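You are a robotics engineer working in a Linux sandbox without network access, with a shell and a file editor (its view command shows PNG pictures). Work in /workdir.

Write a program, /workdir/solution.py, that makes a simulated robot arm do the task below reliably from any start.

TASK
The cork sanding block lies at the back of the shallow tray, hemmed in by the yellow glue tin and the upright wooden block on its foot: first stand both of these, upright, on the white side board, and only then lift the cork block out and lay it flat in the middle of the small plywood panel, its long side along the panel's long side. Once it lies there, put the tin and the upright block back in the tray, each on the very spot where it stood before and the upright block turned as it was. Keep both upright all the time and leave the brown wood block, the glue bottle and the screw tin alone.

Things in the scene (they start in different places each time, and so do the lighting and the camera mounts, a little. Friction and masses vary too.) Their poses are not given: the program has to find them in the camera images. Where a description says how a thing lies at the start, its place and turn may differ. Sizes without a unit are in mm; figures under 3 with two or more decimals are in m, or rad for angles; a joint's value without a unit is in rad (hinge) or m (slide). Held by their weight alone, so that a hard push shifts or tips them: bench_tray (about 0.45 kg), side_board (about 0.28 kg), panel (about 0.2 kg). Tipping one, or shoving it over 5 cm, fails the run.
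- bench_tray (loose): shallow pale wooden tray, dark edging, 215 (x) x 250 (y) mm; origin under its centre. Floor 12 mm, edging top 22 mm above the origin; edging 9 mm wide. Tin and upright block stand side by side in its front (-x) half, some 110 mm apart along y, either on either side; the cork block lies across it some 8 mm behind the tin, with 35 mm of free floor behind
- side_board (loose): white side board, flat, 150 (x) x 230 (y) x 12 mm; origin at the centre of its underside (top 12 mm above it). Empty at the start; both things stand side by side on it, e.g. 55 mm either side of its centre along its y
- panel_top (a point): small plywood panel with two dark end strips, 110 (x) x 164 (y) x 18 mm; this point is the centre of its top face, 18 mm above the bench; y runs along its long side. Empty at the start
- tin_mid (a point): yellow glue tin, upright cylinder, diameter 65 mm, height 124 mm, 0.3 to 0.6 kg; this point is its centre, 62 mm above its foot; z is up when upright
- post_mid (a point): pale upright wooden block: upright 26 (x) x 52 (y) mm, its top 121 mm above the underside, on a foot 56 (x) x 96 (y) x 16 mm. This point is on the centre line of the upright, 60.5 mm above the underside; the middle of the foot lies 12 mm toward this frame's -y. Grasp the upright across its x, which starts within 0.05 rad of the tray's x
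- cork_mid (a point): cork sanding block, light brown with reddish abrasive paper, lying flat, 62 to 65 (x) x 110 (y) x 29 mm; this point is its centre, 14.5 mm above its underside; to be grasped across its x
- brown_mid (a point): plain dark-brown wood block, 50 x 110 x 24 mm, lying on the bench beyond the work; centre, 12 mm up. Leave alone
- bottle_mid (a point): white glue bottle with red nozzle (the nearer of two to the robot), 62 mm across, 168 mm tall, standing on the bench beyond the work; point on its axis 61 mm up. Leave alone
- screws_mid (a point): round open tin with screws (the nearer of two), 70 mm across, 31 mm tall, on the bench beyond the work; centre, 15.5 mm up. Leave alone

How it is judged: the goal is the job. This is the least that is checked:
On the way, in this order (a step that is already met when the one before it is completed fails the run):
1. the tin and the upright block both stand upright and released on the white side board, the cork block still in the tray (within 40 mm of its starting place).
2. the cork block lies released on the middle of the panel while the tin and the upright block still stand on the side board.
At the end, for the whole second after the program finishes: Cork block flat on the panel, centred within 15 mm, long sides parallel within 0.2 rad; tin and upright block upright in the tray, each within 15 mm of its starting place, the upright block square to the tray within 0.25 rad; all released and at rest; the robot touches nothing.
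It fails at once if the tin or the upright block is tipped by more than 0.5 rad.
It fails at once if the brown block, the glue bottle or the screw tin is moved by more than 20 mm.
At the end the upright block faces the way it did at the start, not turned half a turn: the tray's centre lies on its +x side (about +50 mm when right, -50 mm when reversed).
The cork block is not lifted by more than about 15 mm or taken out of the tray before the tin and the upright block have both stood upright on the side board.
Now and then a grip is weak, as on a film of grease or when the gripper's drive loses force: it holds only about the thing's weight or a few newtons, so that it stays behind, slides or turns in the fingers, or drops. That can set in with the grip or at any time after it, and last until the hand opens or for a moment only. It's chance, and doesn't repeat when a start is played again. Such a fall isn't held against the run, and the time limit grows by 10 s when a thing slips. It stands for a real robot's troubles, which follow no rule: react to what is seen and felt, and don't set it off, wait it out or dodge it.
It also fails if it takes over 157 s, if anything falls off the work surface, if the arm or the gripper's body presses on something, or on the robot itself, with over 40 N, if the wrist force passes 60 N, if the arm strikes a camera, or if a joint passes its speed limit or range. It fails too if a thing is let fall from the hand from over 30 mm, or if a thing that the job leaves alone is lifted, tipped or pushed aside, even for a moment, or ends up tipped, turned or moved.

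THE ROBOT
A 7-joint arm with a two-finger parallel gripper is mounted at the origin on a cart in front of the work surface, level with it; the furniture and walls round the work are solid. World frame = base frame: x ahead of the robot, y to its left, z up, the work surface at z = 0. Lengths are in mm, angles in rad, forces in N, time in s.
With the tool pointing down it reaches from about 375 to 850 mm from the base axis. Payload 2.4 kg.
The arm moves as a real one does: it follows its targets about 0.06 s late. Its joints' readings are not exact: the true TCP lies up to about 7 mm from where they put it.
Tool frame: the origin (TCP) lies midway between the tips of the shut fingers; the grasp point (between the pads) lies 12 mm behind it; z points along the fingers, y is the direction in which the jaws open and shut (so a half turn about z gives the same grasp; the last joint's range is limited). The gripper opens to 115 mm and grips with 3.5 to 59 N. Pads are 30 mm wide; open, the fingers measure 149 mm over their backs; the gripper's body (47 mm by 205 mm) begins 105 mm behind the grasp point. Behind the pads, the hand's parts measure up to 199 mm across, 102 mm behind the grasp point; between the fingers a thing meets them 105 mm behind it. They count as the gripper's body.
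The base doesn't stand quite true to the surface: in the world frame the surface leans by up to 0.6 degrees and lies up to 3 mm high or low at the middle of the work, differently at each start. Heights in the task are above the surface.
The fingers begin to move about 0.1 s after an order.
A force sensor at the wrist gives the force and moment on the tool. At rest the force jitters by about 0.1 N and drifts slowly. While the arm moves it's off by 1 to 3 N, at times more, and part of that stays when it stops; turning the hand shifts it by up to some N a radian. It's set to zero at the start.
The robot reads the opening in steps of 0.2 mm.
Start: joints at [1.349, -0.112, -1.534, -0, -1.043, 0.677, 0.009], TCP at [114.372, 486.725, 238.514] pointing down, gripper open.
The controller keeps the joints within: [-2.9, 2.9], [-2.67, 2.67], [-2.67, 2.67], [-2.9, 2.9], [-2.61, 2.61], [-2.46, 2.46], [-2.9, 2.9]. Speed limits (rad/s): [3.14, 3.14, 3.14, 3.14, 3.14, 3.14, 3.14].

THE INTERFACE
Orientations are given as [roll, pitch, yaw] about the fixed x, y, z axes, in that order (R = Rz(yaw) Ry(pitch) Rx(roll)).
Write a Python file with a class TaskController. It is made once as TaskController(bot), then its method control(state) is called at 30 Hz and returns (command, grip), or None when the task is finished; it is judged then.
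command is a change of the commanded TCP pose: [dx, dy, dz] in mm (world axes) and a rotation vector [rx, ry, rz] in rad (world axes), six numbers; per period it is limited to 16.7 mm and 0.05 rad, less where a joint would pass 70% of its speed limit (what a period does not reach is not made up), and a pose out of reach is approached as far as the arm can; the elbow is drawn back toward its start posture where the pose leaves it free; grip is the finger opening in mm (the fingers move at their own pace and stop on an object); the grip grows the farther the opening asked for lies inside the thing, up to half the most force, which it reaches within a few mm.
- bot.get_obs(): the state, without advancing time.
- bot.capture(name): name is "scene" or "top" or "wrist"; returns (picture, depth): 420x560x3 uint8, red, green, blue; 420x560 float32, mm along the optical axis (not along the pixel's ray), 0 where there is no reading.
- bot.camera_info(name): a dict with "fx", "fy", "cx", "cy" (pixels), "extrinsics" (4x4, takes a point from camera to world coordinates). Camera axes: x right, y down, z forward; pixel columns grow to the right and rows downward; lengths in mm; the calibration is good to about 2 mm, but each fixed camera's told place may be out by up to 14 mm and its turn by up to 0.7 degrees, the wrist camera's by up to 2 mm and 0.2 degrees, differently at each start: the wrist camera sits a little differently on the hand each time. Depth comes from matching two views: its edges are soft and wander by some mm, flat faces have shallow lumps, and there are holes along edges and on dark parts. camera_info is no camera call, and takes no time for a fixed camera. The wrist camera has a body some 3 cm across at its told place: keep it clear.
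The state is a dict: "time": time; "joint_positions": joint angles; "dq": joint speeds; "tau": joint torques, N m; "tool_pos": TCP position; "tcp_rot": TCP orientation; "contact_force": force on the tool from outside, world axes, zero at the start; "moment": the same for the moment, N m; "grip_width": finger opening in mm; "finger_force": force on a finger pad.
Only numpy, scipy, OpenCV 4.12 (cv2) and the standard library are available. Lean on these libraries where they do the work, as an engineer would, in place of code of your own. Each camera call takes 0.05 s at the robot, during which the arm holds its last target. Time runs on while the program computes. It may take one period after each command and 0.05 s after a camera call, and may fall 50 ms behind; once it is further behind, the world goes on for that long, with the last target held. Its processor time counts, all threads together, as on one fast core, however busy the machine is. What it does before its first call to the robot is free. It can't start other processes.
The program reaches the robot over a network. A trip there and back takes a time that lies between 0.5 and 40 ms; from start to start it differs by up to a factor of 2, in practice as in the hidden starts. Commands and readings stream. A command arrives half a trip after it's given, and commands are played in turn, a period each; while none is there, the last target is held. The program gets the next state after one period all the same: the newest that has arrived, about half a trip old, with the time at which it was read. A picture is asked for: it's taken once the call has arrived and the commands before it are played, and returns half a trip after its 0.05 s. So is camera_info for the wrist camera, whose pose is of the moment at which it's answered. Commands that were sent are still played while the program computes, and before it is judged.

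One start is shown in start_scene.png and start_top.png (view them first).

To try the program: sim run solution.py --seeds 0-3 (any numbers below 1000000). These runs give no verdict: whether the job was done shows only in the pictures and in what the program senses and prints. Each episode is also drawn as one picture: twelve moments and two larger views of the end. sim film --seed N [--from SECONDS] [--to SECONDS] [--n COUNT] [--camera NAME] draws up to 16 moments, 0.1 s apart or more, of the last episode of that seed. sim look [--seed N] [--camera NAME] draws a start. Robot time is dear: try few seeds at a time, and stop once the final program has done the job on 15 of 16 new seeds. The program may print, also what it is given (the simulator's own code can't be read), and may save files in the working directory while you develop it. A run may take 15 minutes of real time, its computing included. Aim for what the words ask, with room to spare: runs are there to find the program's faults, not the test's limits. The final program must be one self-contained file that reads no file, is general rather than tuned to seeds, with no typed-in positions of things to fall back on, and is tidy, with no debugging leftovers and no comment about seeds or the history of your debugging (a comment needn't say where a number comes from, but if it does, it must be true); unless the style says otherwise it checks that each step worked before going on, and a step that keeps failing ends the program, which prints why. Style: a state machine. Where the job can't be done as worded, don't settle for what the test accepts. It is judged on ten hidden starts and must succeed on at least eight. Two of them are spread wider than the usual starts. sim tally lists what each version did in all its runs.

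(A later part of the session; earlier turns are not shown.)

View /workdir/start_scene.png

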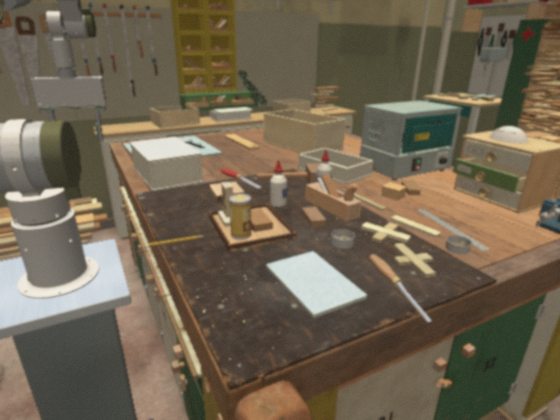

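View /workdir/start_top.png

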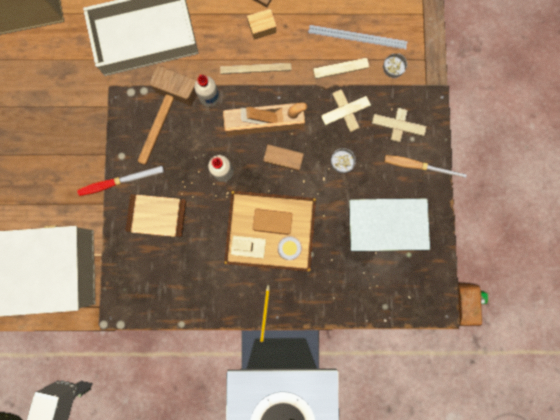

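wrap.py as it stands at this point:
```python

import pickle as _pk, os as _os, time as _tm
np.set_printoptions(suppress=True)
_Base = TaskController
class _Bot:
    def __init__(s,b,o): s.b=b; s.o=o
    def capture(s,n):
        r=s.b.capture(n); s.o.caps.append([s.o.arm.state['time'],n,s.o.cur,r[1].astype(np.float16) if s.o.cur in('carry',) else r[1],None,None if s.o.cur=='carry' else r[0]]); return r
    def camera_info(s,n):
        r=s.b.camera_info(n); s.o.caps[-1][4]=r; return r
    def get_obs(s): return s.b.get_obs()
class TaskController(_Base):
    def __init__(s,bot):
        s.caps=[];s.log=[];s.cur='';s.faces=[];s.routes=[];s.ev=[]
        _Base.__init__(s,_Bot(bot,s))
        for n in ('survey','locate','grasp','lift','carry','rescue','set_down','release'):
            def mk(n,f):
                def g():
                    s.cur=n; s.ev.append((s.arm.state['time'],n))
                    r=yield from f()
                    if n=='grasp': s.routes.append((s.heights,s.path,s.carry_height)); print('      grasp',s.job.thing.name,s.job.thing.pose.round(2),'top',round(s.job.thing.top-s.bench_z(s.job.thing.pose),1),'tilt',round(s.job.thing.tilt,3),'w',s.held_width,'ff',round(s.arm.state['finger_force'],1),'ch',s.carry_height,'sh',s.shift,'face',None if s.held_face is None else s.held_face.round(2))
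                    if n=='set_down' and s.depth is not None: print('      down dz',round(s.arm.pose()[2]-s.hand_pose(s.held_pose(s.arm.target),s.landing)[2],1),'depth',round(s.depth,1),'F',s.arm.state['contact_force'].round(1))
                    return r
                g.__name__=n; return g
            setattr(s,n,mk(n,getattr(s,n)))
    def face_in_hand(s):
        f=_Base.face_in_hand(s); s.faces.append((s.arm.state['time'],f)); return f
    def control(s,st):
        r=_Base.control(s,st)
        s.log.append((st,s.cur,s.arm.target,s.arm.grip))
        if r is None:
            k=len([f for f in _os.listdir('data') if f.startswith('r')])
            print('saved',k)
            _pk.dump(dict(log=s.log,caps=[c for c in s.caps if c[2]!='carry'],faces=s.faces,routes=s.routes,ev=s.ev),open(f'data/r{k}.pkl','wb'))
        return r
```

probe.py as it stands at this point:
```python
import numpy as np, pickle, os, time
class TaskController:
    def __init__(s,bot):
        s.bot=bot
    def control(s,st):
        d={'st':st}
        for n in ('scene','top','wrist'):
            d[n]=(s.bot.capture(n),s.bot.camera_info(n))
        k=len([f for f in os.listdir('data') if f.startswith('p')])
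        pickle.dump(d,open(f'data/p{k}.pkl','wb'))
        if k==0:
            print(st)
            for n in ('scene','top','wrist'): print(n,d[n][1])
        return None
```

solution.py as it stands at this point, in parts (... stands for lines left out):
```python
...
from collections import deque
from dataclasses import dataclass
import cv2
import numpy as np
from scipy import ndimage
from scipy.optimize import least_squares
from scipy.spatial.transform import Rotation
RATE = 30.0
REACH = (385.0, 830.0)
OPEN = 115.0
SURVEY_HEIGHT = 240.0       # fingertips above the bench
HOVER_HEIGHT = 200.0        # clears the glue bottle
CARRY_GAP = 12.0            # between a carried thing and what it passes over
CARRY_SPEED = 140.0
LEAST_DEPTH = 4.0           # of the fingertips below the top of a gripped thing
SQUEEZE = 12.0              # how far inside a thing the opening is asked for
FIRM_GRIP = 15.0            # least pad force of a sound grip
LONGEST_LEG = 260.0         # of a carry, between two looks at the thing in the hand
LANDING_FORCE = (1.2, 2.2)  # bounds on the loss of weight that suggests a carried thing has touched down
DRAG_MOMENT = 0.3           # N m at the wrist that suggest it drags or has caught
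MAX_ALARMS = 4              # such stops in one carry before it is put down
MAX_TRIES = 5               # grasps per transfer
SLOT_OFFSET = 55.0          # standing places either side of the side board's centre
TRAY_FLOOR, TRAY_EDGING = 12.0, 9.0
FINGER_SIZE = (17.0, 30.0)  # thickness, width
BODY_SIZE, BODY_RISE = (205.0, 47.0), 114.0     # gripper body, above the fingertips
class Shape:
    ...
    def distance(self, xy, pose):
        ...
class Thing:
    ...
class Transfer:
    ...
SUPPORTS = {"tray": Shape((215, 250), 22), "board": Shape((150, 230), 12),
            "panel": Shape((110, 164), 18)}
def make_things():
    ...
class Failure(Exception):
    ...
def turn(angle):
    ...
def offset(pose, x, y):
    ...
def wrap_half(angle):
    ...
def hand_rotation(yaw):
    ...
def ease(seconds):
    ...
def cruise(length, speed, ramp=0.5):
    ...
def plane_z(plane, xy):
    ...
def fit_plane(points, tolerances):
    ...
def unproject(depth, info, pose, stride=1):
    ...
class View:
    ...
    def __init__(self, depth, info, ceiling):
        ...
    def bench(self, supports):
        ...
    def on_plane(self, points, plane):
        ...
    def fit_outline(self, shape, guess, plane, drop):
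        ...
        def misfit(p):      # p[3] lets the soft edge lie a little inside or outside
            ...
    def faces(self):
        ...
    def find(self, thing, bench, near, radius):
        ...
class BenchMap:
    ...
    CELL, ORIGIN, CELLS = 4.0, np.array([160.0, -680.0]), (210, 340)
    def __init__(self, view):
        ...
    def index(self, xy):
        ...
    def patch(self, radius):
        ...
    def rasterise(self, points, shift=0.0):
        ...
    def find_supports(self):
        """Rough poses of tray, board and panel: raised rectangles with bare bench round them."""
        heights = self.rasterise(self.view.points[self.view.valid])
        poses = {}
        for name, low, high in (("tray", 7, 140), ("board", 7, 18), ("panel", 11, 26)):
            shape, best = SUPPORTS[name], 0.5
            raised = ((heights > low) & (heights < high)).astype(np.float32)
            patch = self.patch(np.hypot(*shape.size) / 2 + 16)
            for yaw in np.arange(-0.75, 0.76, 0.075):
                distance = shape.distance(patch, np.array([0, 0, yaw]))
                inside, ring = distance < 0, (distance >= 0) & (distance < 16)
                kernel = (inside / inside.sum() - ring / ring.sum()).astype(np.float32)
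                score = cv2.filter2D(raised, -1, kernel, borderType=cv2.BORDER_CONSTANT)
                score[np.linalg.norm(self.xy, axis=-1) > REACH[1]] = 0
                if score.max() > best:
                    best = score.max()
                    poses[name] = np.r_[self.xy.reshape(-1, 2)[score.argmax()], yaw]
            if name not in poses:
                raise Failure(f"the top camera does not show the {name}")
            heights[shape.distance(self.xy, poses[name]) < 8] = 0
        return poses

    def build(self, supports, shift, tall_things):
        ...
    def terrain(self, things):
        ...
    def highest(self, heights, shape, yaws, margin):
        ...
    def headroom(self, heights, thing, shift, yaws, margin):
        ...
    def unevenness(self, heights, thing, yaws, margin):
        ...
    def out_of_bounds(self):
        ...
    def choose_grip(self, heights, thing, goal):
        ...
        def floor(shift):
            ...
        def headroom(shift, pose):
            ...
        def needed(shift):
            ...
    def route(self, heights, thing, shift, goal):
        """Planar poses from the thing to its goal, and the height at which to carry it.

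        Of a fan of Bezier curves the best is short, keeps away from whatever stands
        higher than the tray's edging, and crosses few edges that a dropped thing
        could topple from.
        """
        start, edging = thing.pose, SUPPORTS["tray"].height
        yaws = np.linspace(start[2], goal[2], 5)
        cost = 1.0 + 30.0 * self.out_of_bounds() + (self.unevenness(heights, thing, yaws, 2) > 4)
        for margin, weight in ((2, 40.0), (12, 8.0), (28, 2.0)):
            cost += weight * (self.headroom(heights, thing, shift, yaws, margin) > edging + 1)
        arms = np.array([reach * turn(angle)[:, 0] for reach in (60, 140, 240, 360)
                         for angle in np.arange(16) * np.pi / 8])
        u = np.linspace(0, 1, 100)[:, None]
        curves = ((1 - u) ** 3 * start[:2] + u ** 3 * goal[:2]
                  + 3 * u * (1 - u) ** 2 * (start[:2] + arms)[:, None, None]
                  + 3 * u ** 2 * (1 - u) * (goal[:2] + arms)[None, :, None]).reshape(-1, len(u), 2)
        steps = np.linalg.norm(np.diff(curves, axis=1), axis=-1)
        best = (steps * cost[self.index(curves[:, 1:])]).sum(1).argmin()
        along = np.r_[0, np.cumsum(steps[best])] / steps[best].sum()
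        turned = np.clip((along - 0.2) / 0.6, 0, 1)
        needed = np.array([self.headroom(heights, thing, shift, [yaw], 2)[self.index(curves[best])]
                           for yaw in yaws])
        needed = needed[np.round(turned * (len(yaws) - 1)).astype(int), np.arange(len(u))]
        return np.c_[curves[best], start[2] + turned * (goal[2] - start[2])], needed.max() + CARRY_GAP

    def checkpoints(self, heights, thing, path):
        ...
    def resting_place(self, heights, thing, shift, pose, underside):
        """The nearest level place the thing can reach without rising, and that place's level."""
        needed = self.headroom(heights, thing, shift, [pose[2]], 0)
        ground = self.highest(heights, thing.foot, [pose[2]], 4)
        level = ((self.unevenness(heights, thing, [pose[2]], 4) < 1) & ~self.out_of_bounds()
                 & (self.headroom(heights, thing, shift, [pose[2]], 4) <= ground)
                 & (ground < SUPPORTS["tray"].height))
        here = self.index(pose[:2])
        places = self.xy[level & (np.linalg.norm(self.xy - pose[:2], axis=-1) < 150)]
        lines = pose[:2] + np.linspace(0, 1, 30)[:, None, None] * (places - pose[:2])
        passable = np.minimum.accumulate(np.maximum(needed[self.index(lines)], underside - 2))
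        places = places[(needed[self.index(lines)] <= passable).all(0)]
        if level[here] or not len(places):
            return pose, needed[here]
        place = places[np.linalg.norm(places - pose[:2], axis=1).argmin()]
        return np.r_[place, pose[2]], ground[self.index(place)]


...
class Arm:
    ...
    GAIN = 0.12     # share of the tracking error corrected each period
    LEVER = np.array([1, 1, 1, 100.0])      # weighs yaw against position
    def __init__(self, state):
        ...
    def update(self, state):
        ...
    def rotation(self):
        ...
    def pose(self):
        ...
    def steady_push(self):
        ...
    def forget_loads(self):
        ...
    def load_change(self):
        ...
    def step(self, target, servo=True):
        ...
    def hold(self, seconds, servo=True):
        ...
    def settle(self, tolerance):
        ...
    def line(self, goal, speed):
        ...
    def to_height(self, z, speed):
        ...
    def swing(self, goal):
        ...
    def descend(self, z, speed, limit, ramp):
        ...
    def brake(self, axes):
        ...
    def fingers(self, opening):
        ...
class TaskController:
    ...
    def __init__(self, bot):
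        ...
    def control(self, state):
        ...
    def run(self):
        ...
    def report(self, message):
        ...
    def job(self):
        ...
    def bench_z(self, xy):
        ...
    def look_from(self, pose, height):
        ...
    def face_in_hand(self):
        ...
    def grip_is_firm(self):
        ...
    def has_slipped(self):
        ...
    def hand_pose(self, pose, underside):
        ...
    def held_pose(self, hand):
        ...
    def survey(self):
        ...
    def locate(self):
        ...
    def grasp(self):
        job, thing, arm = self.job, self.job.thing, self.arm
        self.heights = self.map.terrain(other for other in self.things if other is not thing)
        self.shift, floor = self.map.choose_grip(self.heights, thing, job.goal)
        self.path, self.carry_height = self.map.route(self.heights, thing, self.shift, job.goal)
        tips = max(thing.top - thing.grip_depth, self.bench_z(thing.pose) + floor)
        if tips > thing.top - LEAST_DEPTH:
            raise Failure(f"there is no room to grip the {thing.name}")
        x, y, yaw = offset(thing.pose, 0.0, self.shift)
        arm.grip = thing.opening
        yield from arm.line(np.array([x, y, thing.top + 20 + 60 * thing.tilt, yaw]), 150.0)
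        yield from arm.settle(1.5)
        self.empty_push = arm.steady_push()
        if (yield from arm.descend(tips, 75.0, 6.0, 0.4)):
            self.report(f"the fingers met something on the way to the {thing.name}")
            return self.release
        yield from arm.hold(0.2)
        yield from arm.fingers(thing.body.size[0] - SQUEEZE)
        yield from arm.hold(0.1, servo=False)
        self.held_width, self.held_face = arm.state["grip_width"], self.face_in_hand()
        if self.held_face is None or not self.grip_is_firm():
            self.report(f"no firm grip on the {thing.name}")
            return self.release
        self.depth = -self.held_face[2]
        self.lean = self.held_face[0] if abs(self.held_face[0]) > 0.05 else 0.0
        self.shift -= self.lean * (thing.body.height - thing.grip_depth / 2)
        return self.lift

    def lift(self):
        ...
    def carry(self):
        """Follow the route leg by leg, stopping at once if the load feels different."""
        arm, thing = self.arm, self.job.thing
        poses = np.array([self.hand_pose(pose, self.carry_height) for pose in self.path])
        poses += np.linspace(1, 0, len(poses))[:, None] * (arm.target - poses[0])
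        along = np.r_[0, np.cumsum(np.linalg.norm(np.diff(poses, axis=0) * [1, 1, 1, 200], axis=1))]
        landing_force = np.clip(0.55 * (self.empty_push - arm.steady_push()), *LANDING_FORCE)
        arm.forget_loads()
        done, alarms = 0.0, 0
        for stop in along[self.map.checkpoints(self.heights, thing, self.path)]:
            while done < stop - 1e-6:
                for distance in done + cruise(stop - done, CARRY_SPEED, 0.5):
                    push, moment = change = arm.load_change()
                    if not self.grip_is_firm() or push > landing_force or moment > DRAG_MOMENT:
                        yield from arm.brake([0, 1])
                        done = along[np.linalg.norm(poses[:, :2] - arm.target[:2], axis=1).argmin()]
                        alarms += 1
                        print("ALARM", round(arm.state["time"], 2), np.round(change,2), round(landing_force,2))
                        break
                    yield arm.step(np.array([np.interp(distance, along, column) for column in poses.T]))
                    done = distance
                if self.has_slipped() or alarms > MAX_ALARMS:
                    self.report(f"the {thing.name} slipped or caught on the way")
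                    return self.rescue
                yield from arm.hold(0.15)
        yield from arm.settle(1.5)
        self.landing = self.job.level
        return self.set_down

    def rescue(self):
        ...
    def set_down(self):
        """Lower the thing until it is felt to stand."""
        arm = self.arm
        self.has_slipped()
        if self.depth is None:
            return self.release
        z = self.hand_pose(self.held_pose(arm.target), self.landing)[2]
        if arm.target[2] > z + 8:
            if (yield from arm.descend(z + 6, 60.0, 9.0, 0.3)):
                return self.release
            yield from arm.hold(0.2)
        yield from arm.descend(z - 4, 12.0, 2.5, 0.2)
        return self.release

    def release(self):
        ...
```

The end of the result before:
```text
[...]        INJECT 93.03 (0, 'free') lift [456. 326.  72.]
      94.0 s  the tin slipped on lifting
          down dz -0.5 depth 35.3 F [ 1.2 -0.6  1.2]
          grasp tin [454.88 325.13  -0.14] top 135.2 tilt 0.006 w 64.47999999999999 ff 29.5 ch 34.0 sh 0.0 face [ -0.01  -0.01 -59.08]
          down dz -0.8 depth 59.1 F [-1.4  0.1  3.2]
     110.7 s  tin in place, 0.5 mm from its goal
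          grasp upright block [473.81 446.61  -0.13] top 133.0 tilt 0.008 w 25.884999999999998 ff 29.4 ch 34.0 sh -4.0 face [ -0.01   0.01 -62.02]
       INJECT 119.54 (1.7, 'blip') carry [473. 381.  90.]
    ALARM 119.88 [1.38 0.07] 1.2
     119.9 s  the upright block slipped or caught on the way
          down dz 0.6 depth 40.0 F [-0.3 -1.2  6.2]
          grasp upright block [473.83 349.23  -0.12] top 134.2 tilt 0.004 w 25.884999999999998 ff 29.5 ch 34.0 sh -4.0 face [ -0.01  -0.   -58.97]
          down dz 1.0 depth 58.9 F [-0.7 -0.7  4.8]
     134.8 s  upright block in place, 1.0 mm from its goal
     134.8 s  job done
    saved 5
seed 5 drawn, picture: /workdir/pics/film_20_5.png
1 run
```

```bash
cd /workdir; rm data/r5.pkl; sed -i "s/caps=\[c for c in s.caps if c\[2\]!='carry'\]/caps=[c[:5] for c in s.caps if c[2] in ('survey','locate')][-25:]/" wrap.py; sim film --seed 5 --from 38.4 --to 41.4 --n 16 --camera wrist
```

```text
picture: /workdir/pics/part_0_5.png
```

View /workdir/pics/part_0_5.png

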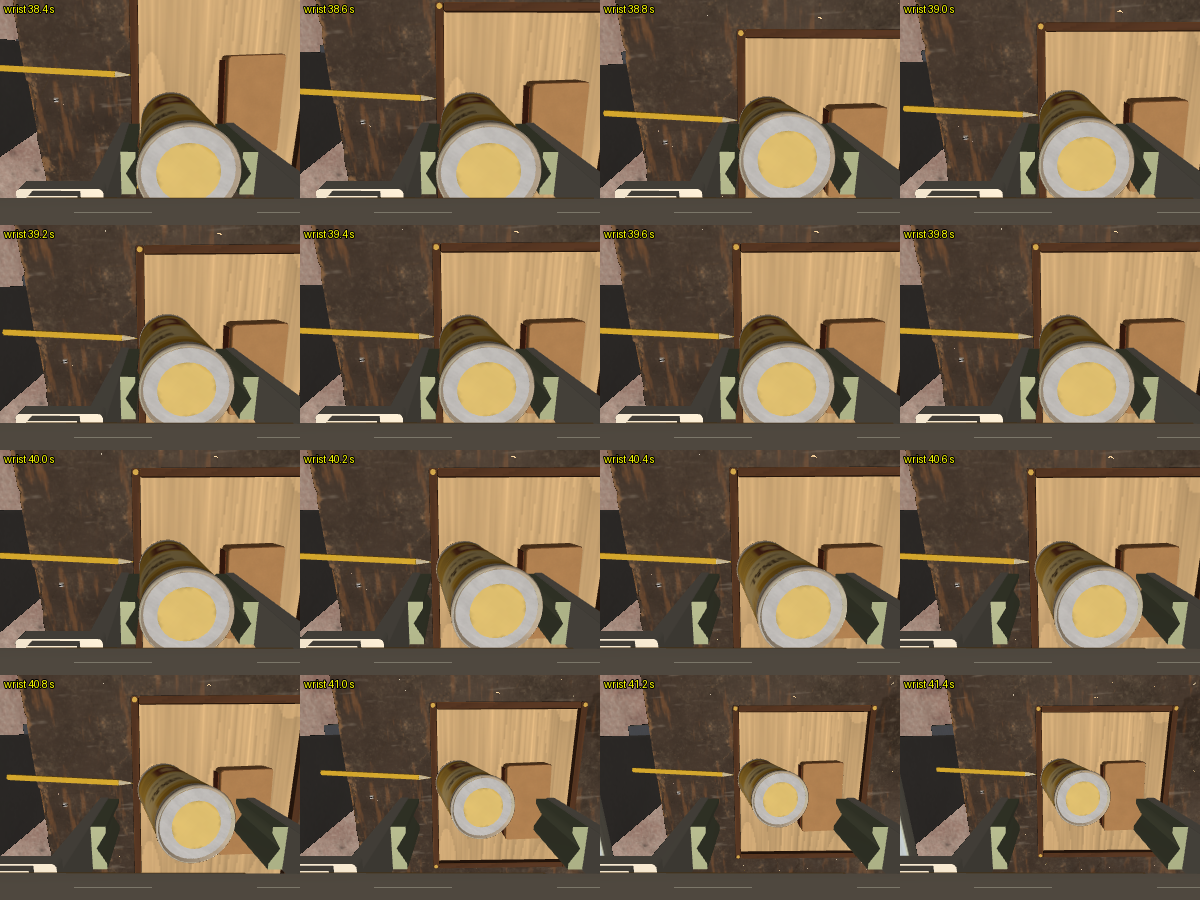

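```bash
cd /workdir; python3 - <<'E'
s=open('solution.py').read()
def rep(a,b):
    global s
    assert s.count(a)==1,a
    s=s.replace(a,b)
def block(a,b,new):
    global s
    i=s.index(a);j=s.index(b,i);s=s[:i]+new+s[j:]
rep("+ (self.unevenness(heights, thing, yaws, 2) > 4)","+ 2.0 * (self.unevenness(heights, thing, yaws, 2) > 4)")
rep("((2, 40.0), (12, 8.0), (28, 2.0))","((3, 40.0), (8, 8.0), (25, 1.5))")
rep("        place = places[np.linalg.norm(places - pose[:2], axis=1).argmin()]\n","""        tight = self.unevenness(heights, thing, [pose[2]], 12)[self.index(places)] >= 1
        place = places[(np.linalg.norm(places - pose[:2], axis=1) + 25 * tight).argmin()]
""")
rep("DRAG_MOMENT = 0.3 ","DRAG_MOMENT = 0.36")
rep("0.36          #","0.36          #")
rep("                yield from arm.hold(0.15)\n        yield from arm.settle","                yield from arm.hold(0.2)\n        yield from arm.settle")
open('solution.py','w').write(s)
E
cat > probe3.py <<'E'
import pickle, os, time
class TaskController:
    def __init__(s,bot): s.bot=bot
    def control(s,st):
        pickle.dump((s.bot.capture('top'),s.bot.camera_info('top')),open(f'data/t{time.time_ns()}.pkl','wb'))
E
sim run probe3.py --seeds 100-139 | grep -c "ran ("; cat > off2.py <<'E'
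import pickle,glob,numpy as np,cv2
from solution import *
np.set_printoptions(suppress=True,precision=2,linewidth=200)
A=[];ims=[]
for f in sorted(glob.glob('data/t*.pkl')):
    (im,d),ci=pickle.load(open(f,'rb'));m=BenchMap(View(d,ci,200));s=m.find_supports();A.append([s[n] for n in SUPPORTS])
    im=im[...,::-1].copy();T=np.linalg.inv(ci['extrinsics'])
    for (n,p),c in zip(s.items(),[(0,0,255),(0,255,0),(255,0,0)]):
        a,b=np.array(SUPPORTS[n].size)/2;q=np.array([np.r_[offset(p,i*a,j*b)[:2],15,1] for i,j in((1,1),(1,-1),(-1,-1),(-1,1))])@T.T
        cv2.polylines(im,[np.c_[q[:,0]/q[:,2]*ci['fx']+ci['cx'],q[:,1]/q[:,2]*ci['fy']+ci['cy']].astype(np.int32)],True,c,1)
    ims.append(im[90:340,70:490])
A=np.array(A);print(A.min(0),A.max(0));print((np.arctan2(A[...,1],A[...,0])-A[...,2]).min(0), np.hypot(A[...,0],A[...,1]).min(0),np.hypot(A[...,0],A[...,1]).max(0))
cv2.imwrite('m.png',np.vstack([np.hstack(ims[i*5:i*5+5]) for i in range(len(ims)//5)]))
E
python3 off2.py
```

View /workdir/m.png

```text
40
Traceback (most recent call last):
  File "/workdir/off2.py", line 6, in <module>
    (im,d),ci=pickle.load(open(f,'rb'));m=BenchMap(View(d,ci,200));s=m.find_supports();A.append([s[n] for n in SUPPORTS])
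                                                                     ~~~~~~~~~~~~~~~^^
  File "/workdir/solution.py", line 289, in find_supports
    raise Failure(f"the top camera does not show the {name}")
solution.Failure: the top camera does not show the board
```

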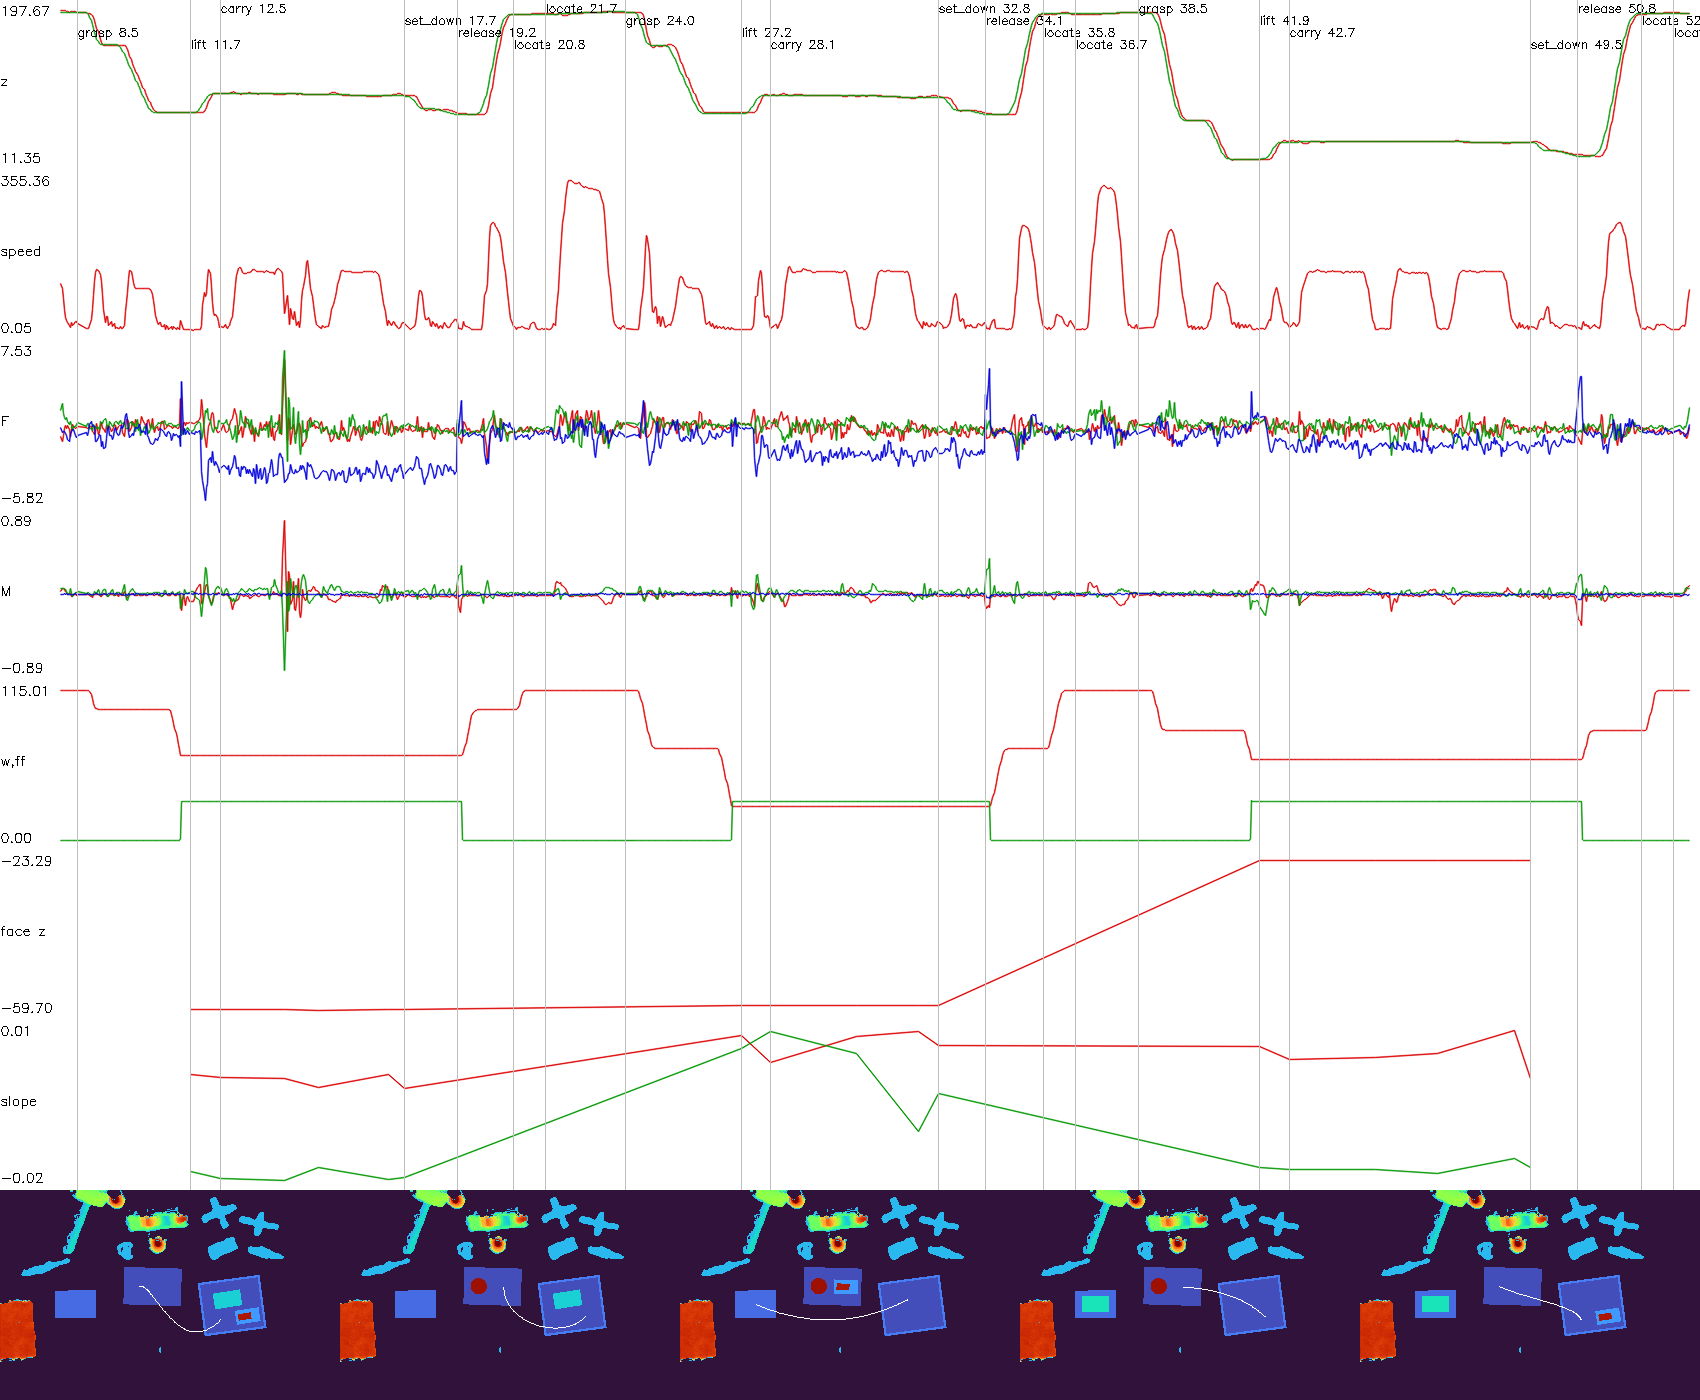

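```bash
cd /workdir; cat > off3.py <<'E'
import pickle,glob,numpy as np,cv2
from solution import *
np.set_printoptions(suppress=True,precision=4,linewidth=200)
R=[]
for f in sorted(glob.glob('data/t*.pkl')):
    (im,d),ci=pickle.load(open(f,'rb'));m=BenchMap(View(d,ci,200))
    try: m.find_supports()
    except Failure as e:
        print(f,e,m.plane);h=m.rasterise(m.view.points[m.view.valid])
        R.append(np.hstack([im[...,::-1],cv2.resize(cv2.applyColorMap(np.clip((h+20)*5,0,255).astype(np.uint8),cv2.COLORMAP_TURBO)[::-1,::-1],None,fx=2,fy=2)]))
cv2.imwrite('m.png',np.vstack(R))
E
python3 off3.py
```

View /workdir/m.png

```text
data/t1799217813499579877.pkl the top camera does not show the board [-0.0131  0.0055 -8.528 ]
data/t1799217818447196294.pkl the top camera does not show the board [  0.002    0.0063 -10.5399]
data/t1799217818768347907.pkl the top camera does not show the board [ 0.003  -0.0128 -2.665 ]
```

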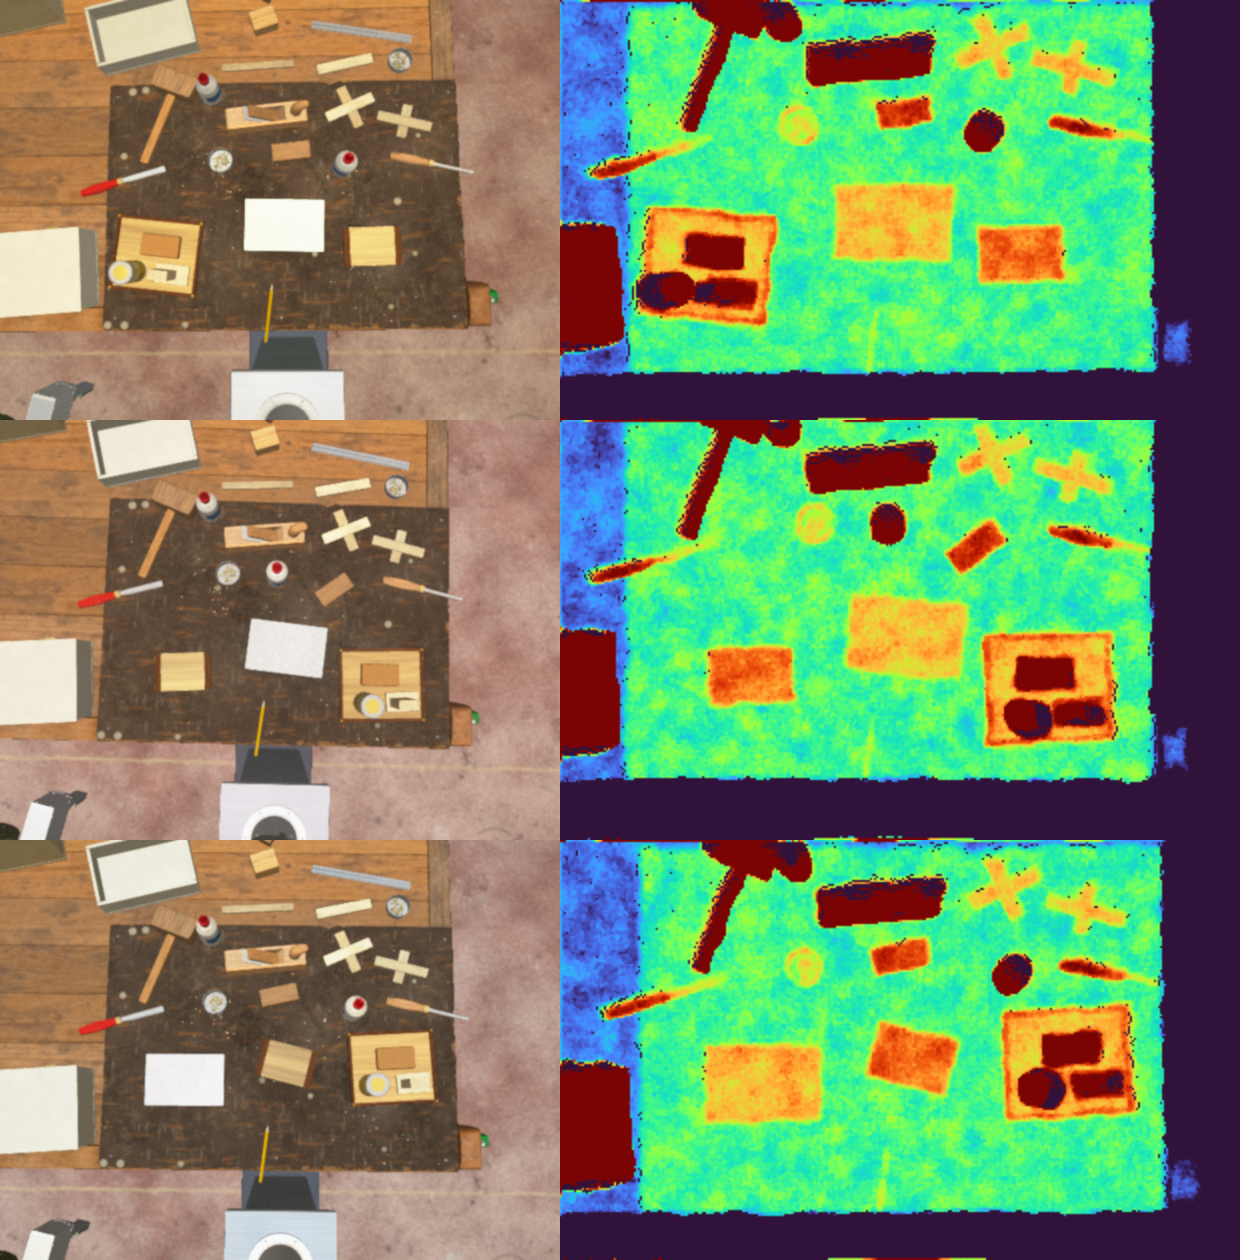

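```bash
cd /workdir; python3 - <<'E'
s=open('solution.py').read()
def rep(a,b):
    global s
    assert s.count(a)==1,a
    s=s.replace(a,b)
rep('''        poses = {}
        for name, low, high in (("tray", 7, 140), ("board", 7, 18), ("panel", 11, 26)):''','''        seen = ndimage.distance_transform_edt(heights <= -100, return_distances=False, return_indices=True)
        heights = heights[tuple(seen)]      # hidden cells take after their nearest neighbour
        poses = {}
        for name, low, high in (("board", 6, 19), ("panel", 11, 26), ("tray", 6, 150)):''')
open('solution.py','w').write(s)
open('tmp_sol.py','w').write(s.replace("            if name not in poses:","            print(name,round(float(best),2),end=' ')\n            if name not in poses:"))
E
sed -i 's/from solution/from tmp_sol/' off2.py; python3 off2.py
```

View /workdir/m.png

```text
board 0.85 panel 0.88 tray 0.74 board 0.85 panel 0.86 tray 0.69 board 0.86 panel 0.88 tray 0.76 board 0.86 panel 0.88 tray 0.68 board 0.8 panel 0.89 tray 0.66 board 0.82 panel 0.9 tray 0.67 board 0.84 panel 0.9 tray 0.7 board 0.88 panel 0.89 tray 0.77 board 0.85 panel 0.87 tray 0.71 board 0.86 panel 0.89 tray 0.68 board 0.86 panel 0.93 tray 0.74 board 0.8 panel 0.87 tray 0.75 board 0.84 panel 0.88 tray 0.69 board 0.82 panel 0.88 tray 0.64 board 0.77 panel 0.89 tray 0.64 board 0.83 panel 0.89 tray 0.72 board 0.8 panel 0.92 tray 0.72 board 0.85 panel 0.91 tray 0.7 board 0.83 panel 0.89 tray 0.68 board 0.83 panel 0.93 tray 0.78 board 0.81 panel 0.88 tray 0.66 board 0.88 panel 0.9 tray 0.68 board 0.84 panel 0.94 tray 0.77 board 0.86 panel 0.93 tray 0.75 board 0.83 panel 0.92 tray 0.73 board 0.85 panel 0.92 tray 0.74 board 0.87 panel 0.9 tray 0.75 board 0.85 panel 0.89 tray 0.76 board 0.88 panel 0.89 tray 0.72 board 0.88 panel 0.89 tray 0.78 board 0.85 panel 0.88 tray 0.67 board 0.81 panel 0.92 tray 0.7 board 0.87 panel 0.91 tray 0.7 board 0.86 panel 0.91 tray 0.69 board 0.86 panel 0.91 tray 0.76 board 0.85 panel 0.89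 tray 0.73 board 0.88 panel 0.92 tray 0.75 board 0.84 panel 0.91 tray 0.67 board 0.83 panel 0.92 tray 0.7 board 0.88 panel 0.9 tray 0.78 [[ 404.   -376.     -0.15]
 [ 384.   -388.     -0.15]
 [ 388.   -412.     -0.23]] [[620.   392.     0.15]
 [656.   416.     0.15]
 [652.   420.     0.22]]
[-0.8  -0.76 -0.87] [480.02 460.42 465.6 ] [650.17 731.4  701.93]
```

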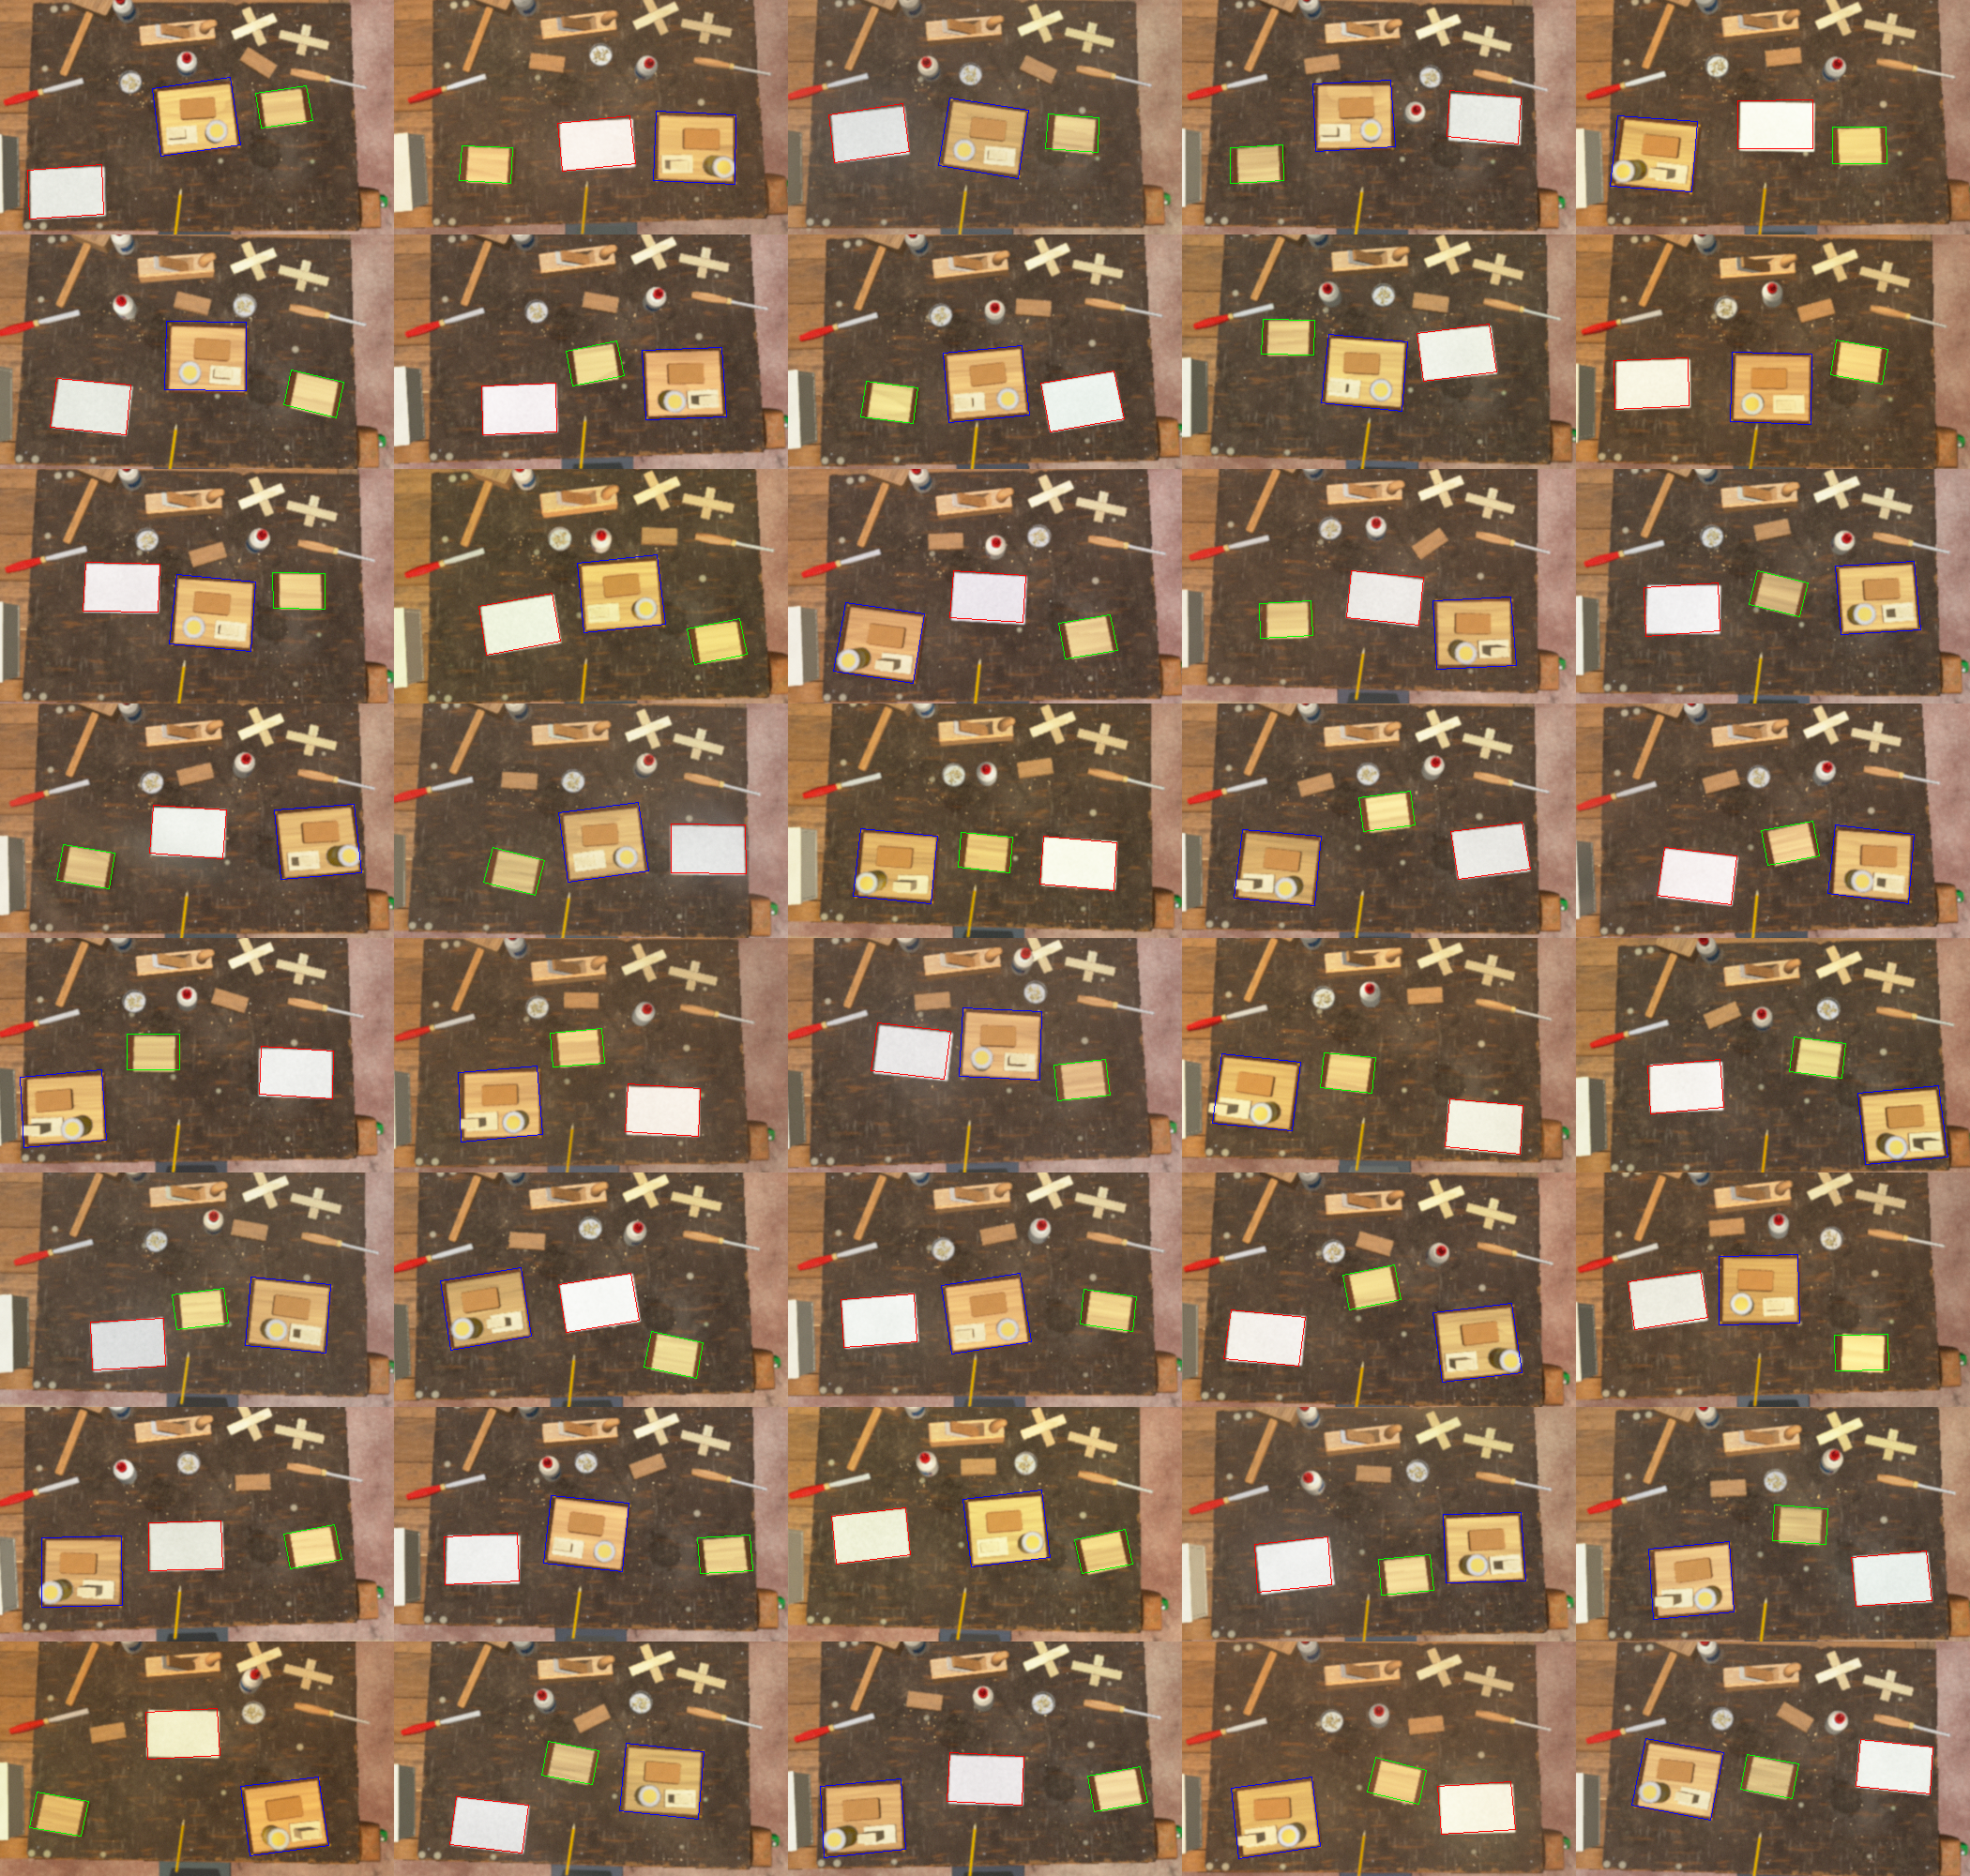

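```bash
cd /workdir; sed -i 's/("tray", 6, 150)/("tray", 6, 60)/; s/SUPPORTS\[name\], 0.5$/SUPPORTS[name], 0.35/' solution.py; cat > off4.py <<'E'
import pickle,glob,numpy as np,cv2
exec(open('solution.py').read().replace("            if name not in poses:","            SC.append(best)\n            if name not in poses:"));SC=[]
np.set_printoptions(suppress=True,precision=0,linewidth=200)
D=[pickle.load(open(f,'rb')) for f in sorted(glob.glob('data/t*.pkl'))]+[pickle.load(open(f'data/p{k}.pkl','rb'))['top'] for k in range(12)]
for i,((im,d),ci) in enumerate(D):
    m=BenchMap(View(d,ci,200));s=m.find_supports();m.build(s,0,[])
    for n,p,z in (('cork',offset(s['tray'],28,0),130),('panel',s['panel'],136)):
        ob=m.xy[m.fixed>z]
        c=np.array([Shape(BODY_SIZE,0,shift=sh).distance(ob,p).min() for sh in (-36,-24,-12,0,12,24,36)])
        if c[3]<40: print(i,n,c,s['tray'],s['board'])
    if i==11:
        j=np.unravel_index(np.where(np.linalg.norm(m.xy-s['tray'][:2],axis=-1)<250,m.fixed,0).argmax(),m.fixed.shape);print(m.fixed[j[0]-10:j[0]+11,j[1]-10:j[1]+11])
print(np.array(SC).reshape(-1,3).min(0)*100)
E
python3 off4.py
```

```text
0 cork [24. 20. 19. 19. 19. 19. 21.] [620.  16.   0.] [384. 416.   0.]
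11 cork [57. 48. 41. 33. 27. 25. 25.] [588. -88.   0.] [504. 228.   0.]
[[  0.   0.   0.   0.   0.   0.   0.   0.   0.   0.   0.   0.   0.   0.   0.   0.   0.   0.   0.   0.   0.]
 [  0.   0.   0.   0.   0.   0.   0.   0.   0.   0.  35.  35.  35.   0.   0.   0.   0.   0.   0.   0.   0.]
 [  0.   0.   0.   0.   0.   0.   0.   0.  35.  84.  85.  87.  87.  35.  35.   0.   0.   0.   0.   0.   0.]
 [  0.   0.   0.   0.   0.   0.  35.  75.  92.  93.  95.  96.  96.  89.  83.  35.   0.   0.   0.   0.   0.]
 [  0.   0.   0.   0.   0.  35.  64.  93.  96. 105. 105. 104. 104. 100.  99.  79.  58.   0.   0.   0.   0.]
 [  0.   0.   0.   0.  35.  77.  83.  98. 100. 105. 111. 107. 108. 108. 105. 101.  91.   0.   0.   0.   0.]
 [  0.   0.   0.   0.  70.  83.  94.  99. 106. 111. 121. 122. 122. 113. 111. 105. 101.  82.   0.   0.   0.]
 [  0.   0.   0.  35.  82.  84.  96. 107. 112. 124. 133. 137. 144. 135. 121. 110. 108.  90.  72.   0.   0.]
 [  0.   0.   0.  56.  75.  96. 105. 112. 124. 137. 150. 151. 150. 140. 138. 114. 107.  99.  85.  35.   0.]
 [  0.   0.  35.  50.  83. 102. 103. 129. 137. 146. 159. 159. 155. 143. 139. 115. 107.  97.  86.  35.   0.]
 [  0.   0.  35.  49.  92. 103. 111. 133. 142. 153. 159. 159. 156. 145. 132. 117. 101.  97.  87.  64.   0.]
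 [  0.   0.  35.  62.  95. 106. 111. 134. 143. 154. 159. 156. 146. 143. 132. 118. 101.  95.  80.  55.   0.]
 [  0.   0.  35.  66. 100. 107. 112. 131. 141. 150. 151. 151. 142. 142. 124. 118.  98.  88.  70.  35.   0.]
 [  0.  35.  35.  66.  89.  35. 111. 125. 131. 141. 141. 140.  35. 132. 121. 108.  98.  81.  69.  35.   0.]
 [  0.  35.  35.  67.  82.  96. 112. 126. 126.  35.  35.  35. 130. 123. 113.  98.  35.  35.  64.  35.   0.]
 [  0.  35.  35.   0.  35.  90.  97.  35. 112. 112.   0.   0. 112. 113. 100. 100.  88.  72.  56.  35.   0.]
 [  0.  35.  35.   0.   0.   0.   0.   0.   0. 107.  35.  35.  35. 104.  92.  94.  79.  64.  35.   0.   0.]
 [  0.   0.  35.  36.  49.   0.   0.   0.  35.  35.   0.   0.  82.  35.  35.  88.  73.  48.  35.   0.   0.]
 [  0.  35.  35.  35.  35.   0.   0.   0.   0.   0.   0.   0.   0.  78.  71.  71.  35.  35.   0.   0.   0.]
 [  0.   0.  35.  35.  40.   0.   0.   0.   0.   0.   0.   0.   0.  35.  51.  35.   0.   0.   0.   0.   0.]
 [  0.   0.   0.  35.  35.   0.   0.   0.   0.   0.   0.   0.   0.   0.   0.  35.  35.  35.   0.   0.   0.]]
[77. 86. 51.]
```

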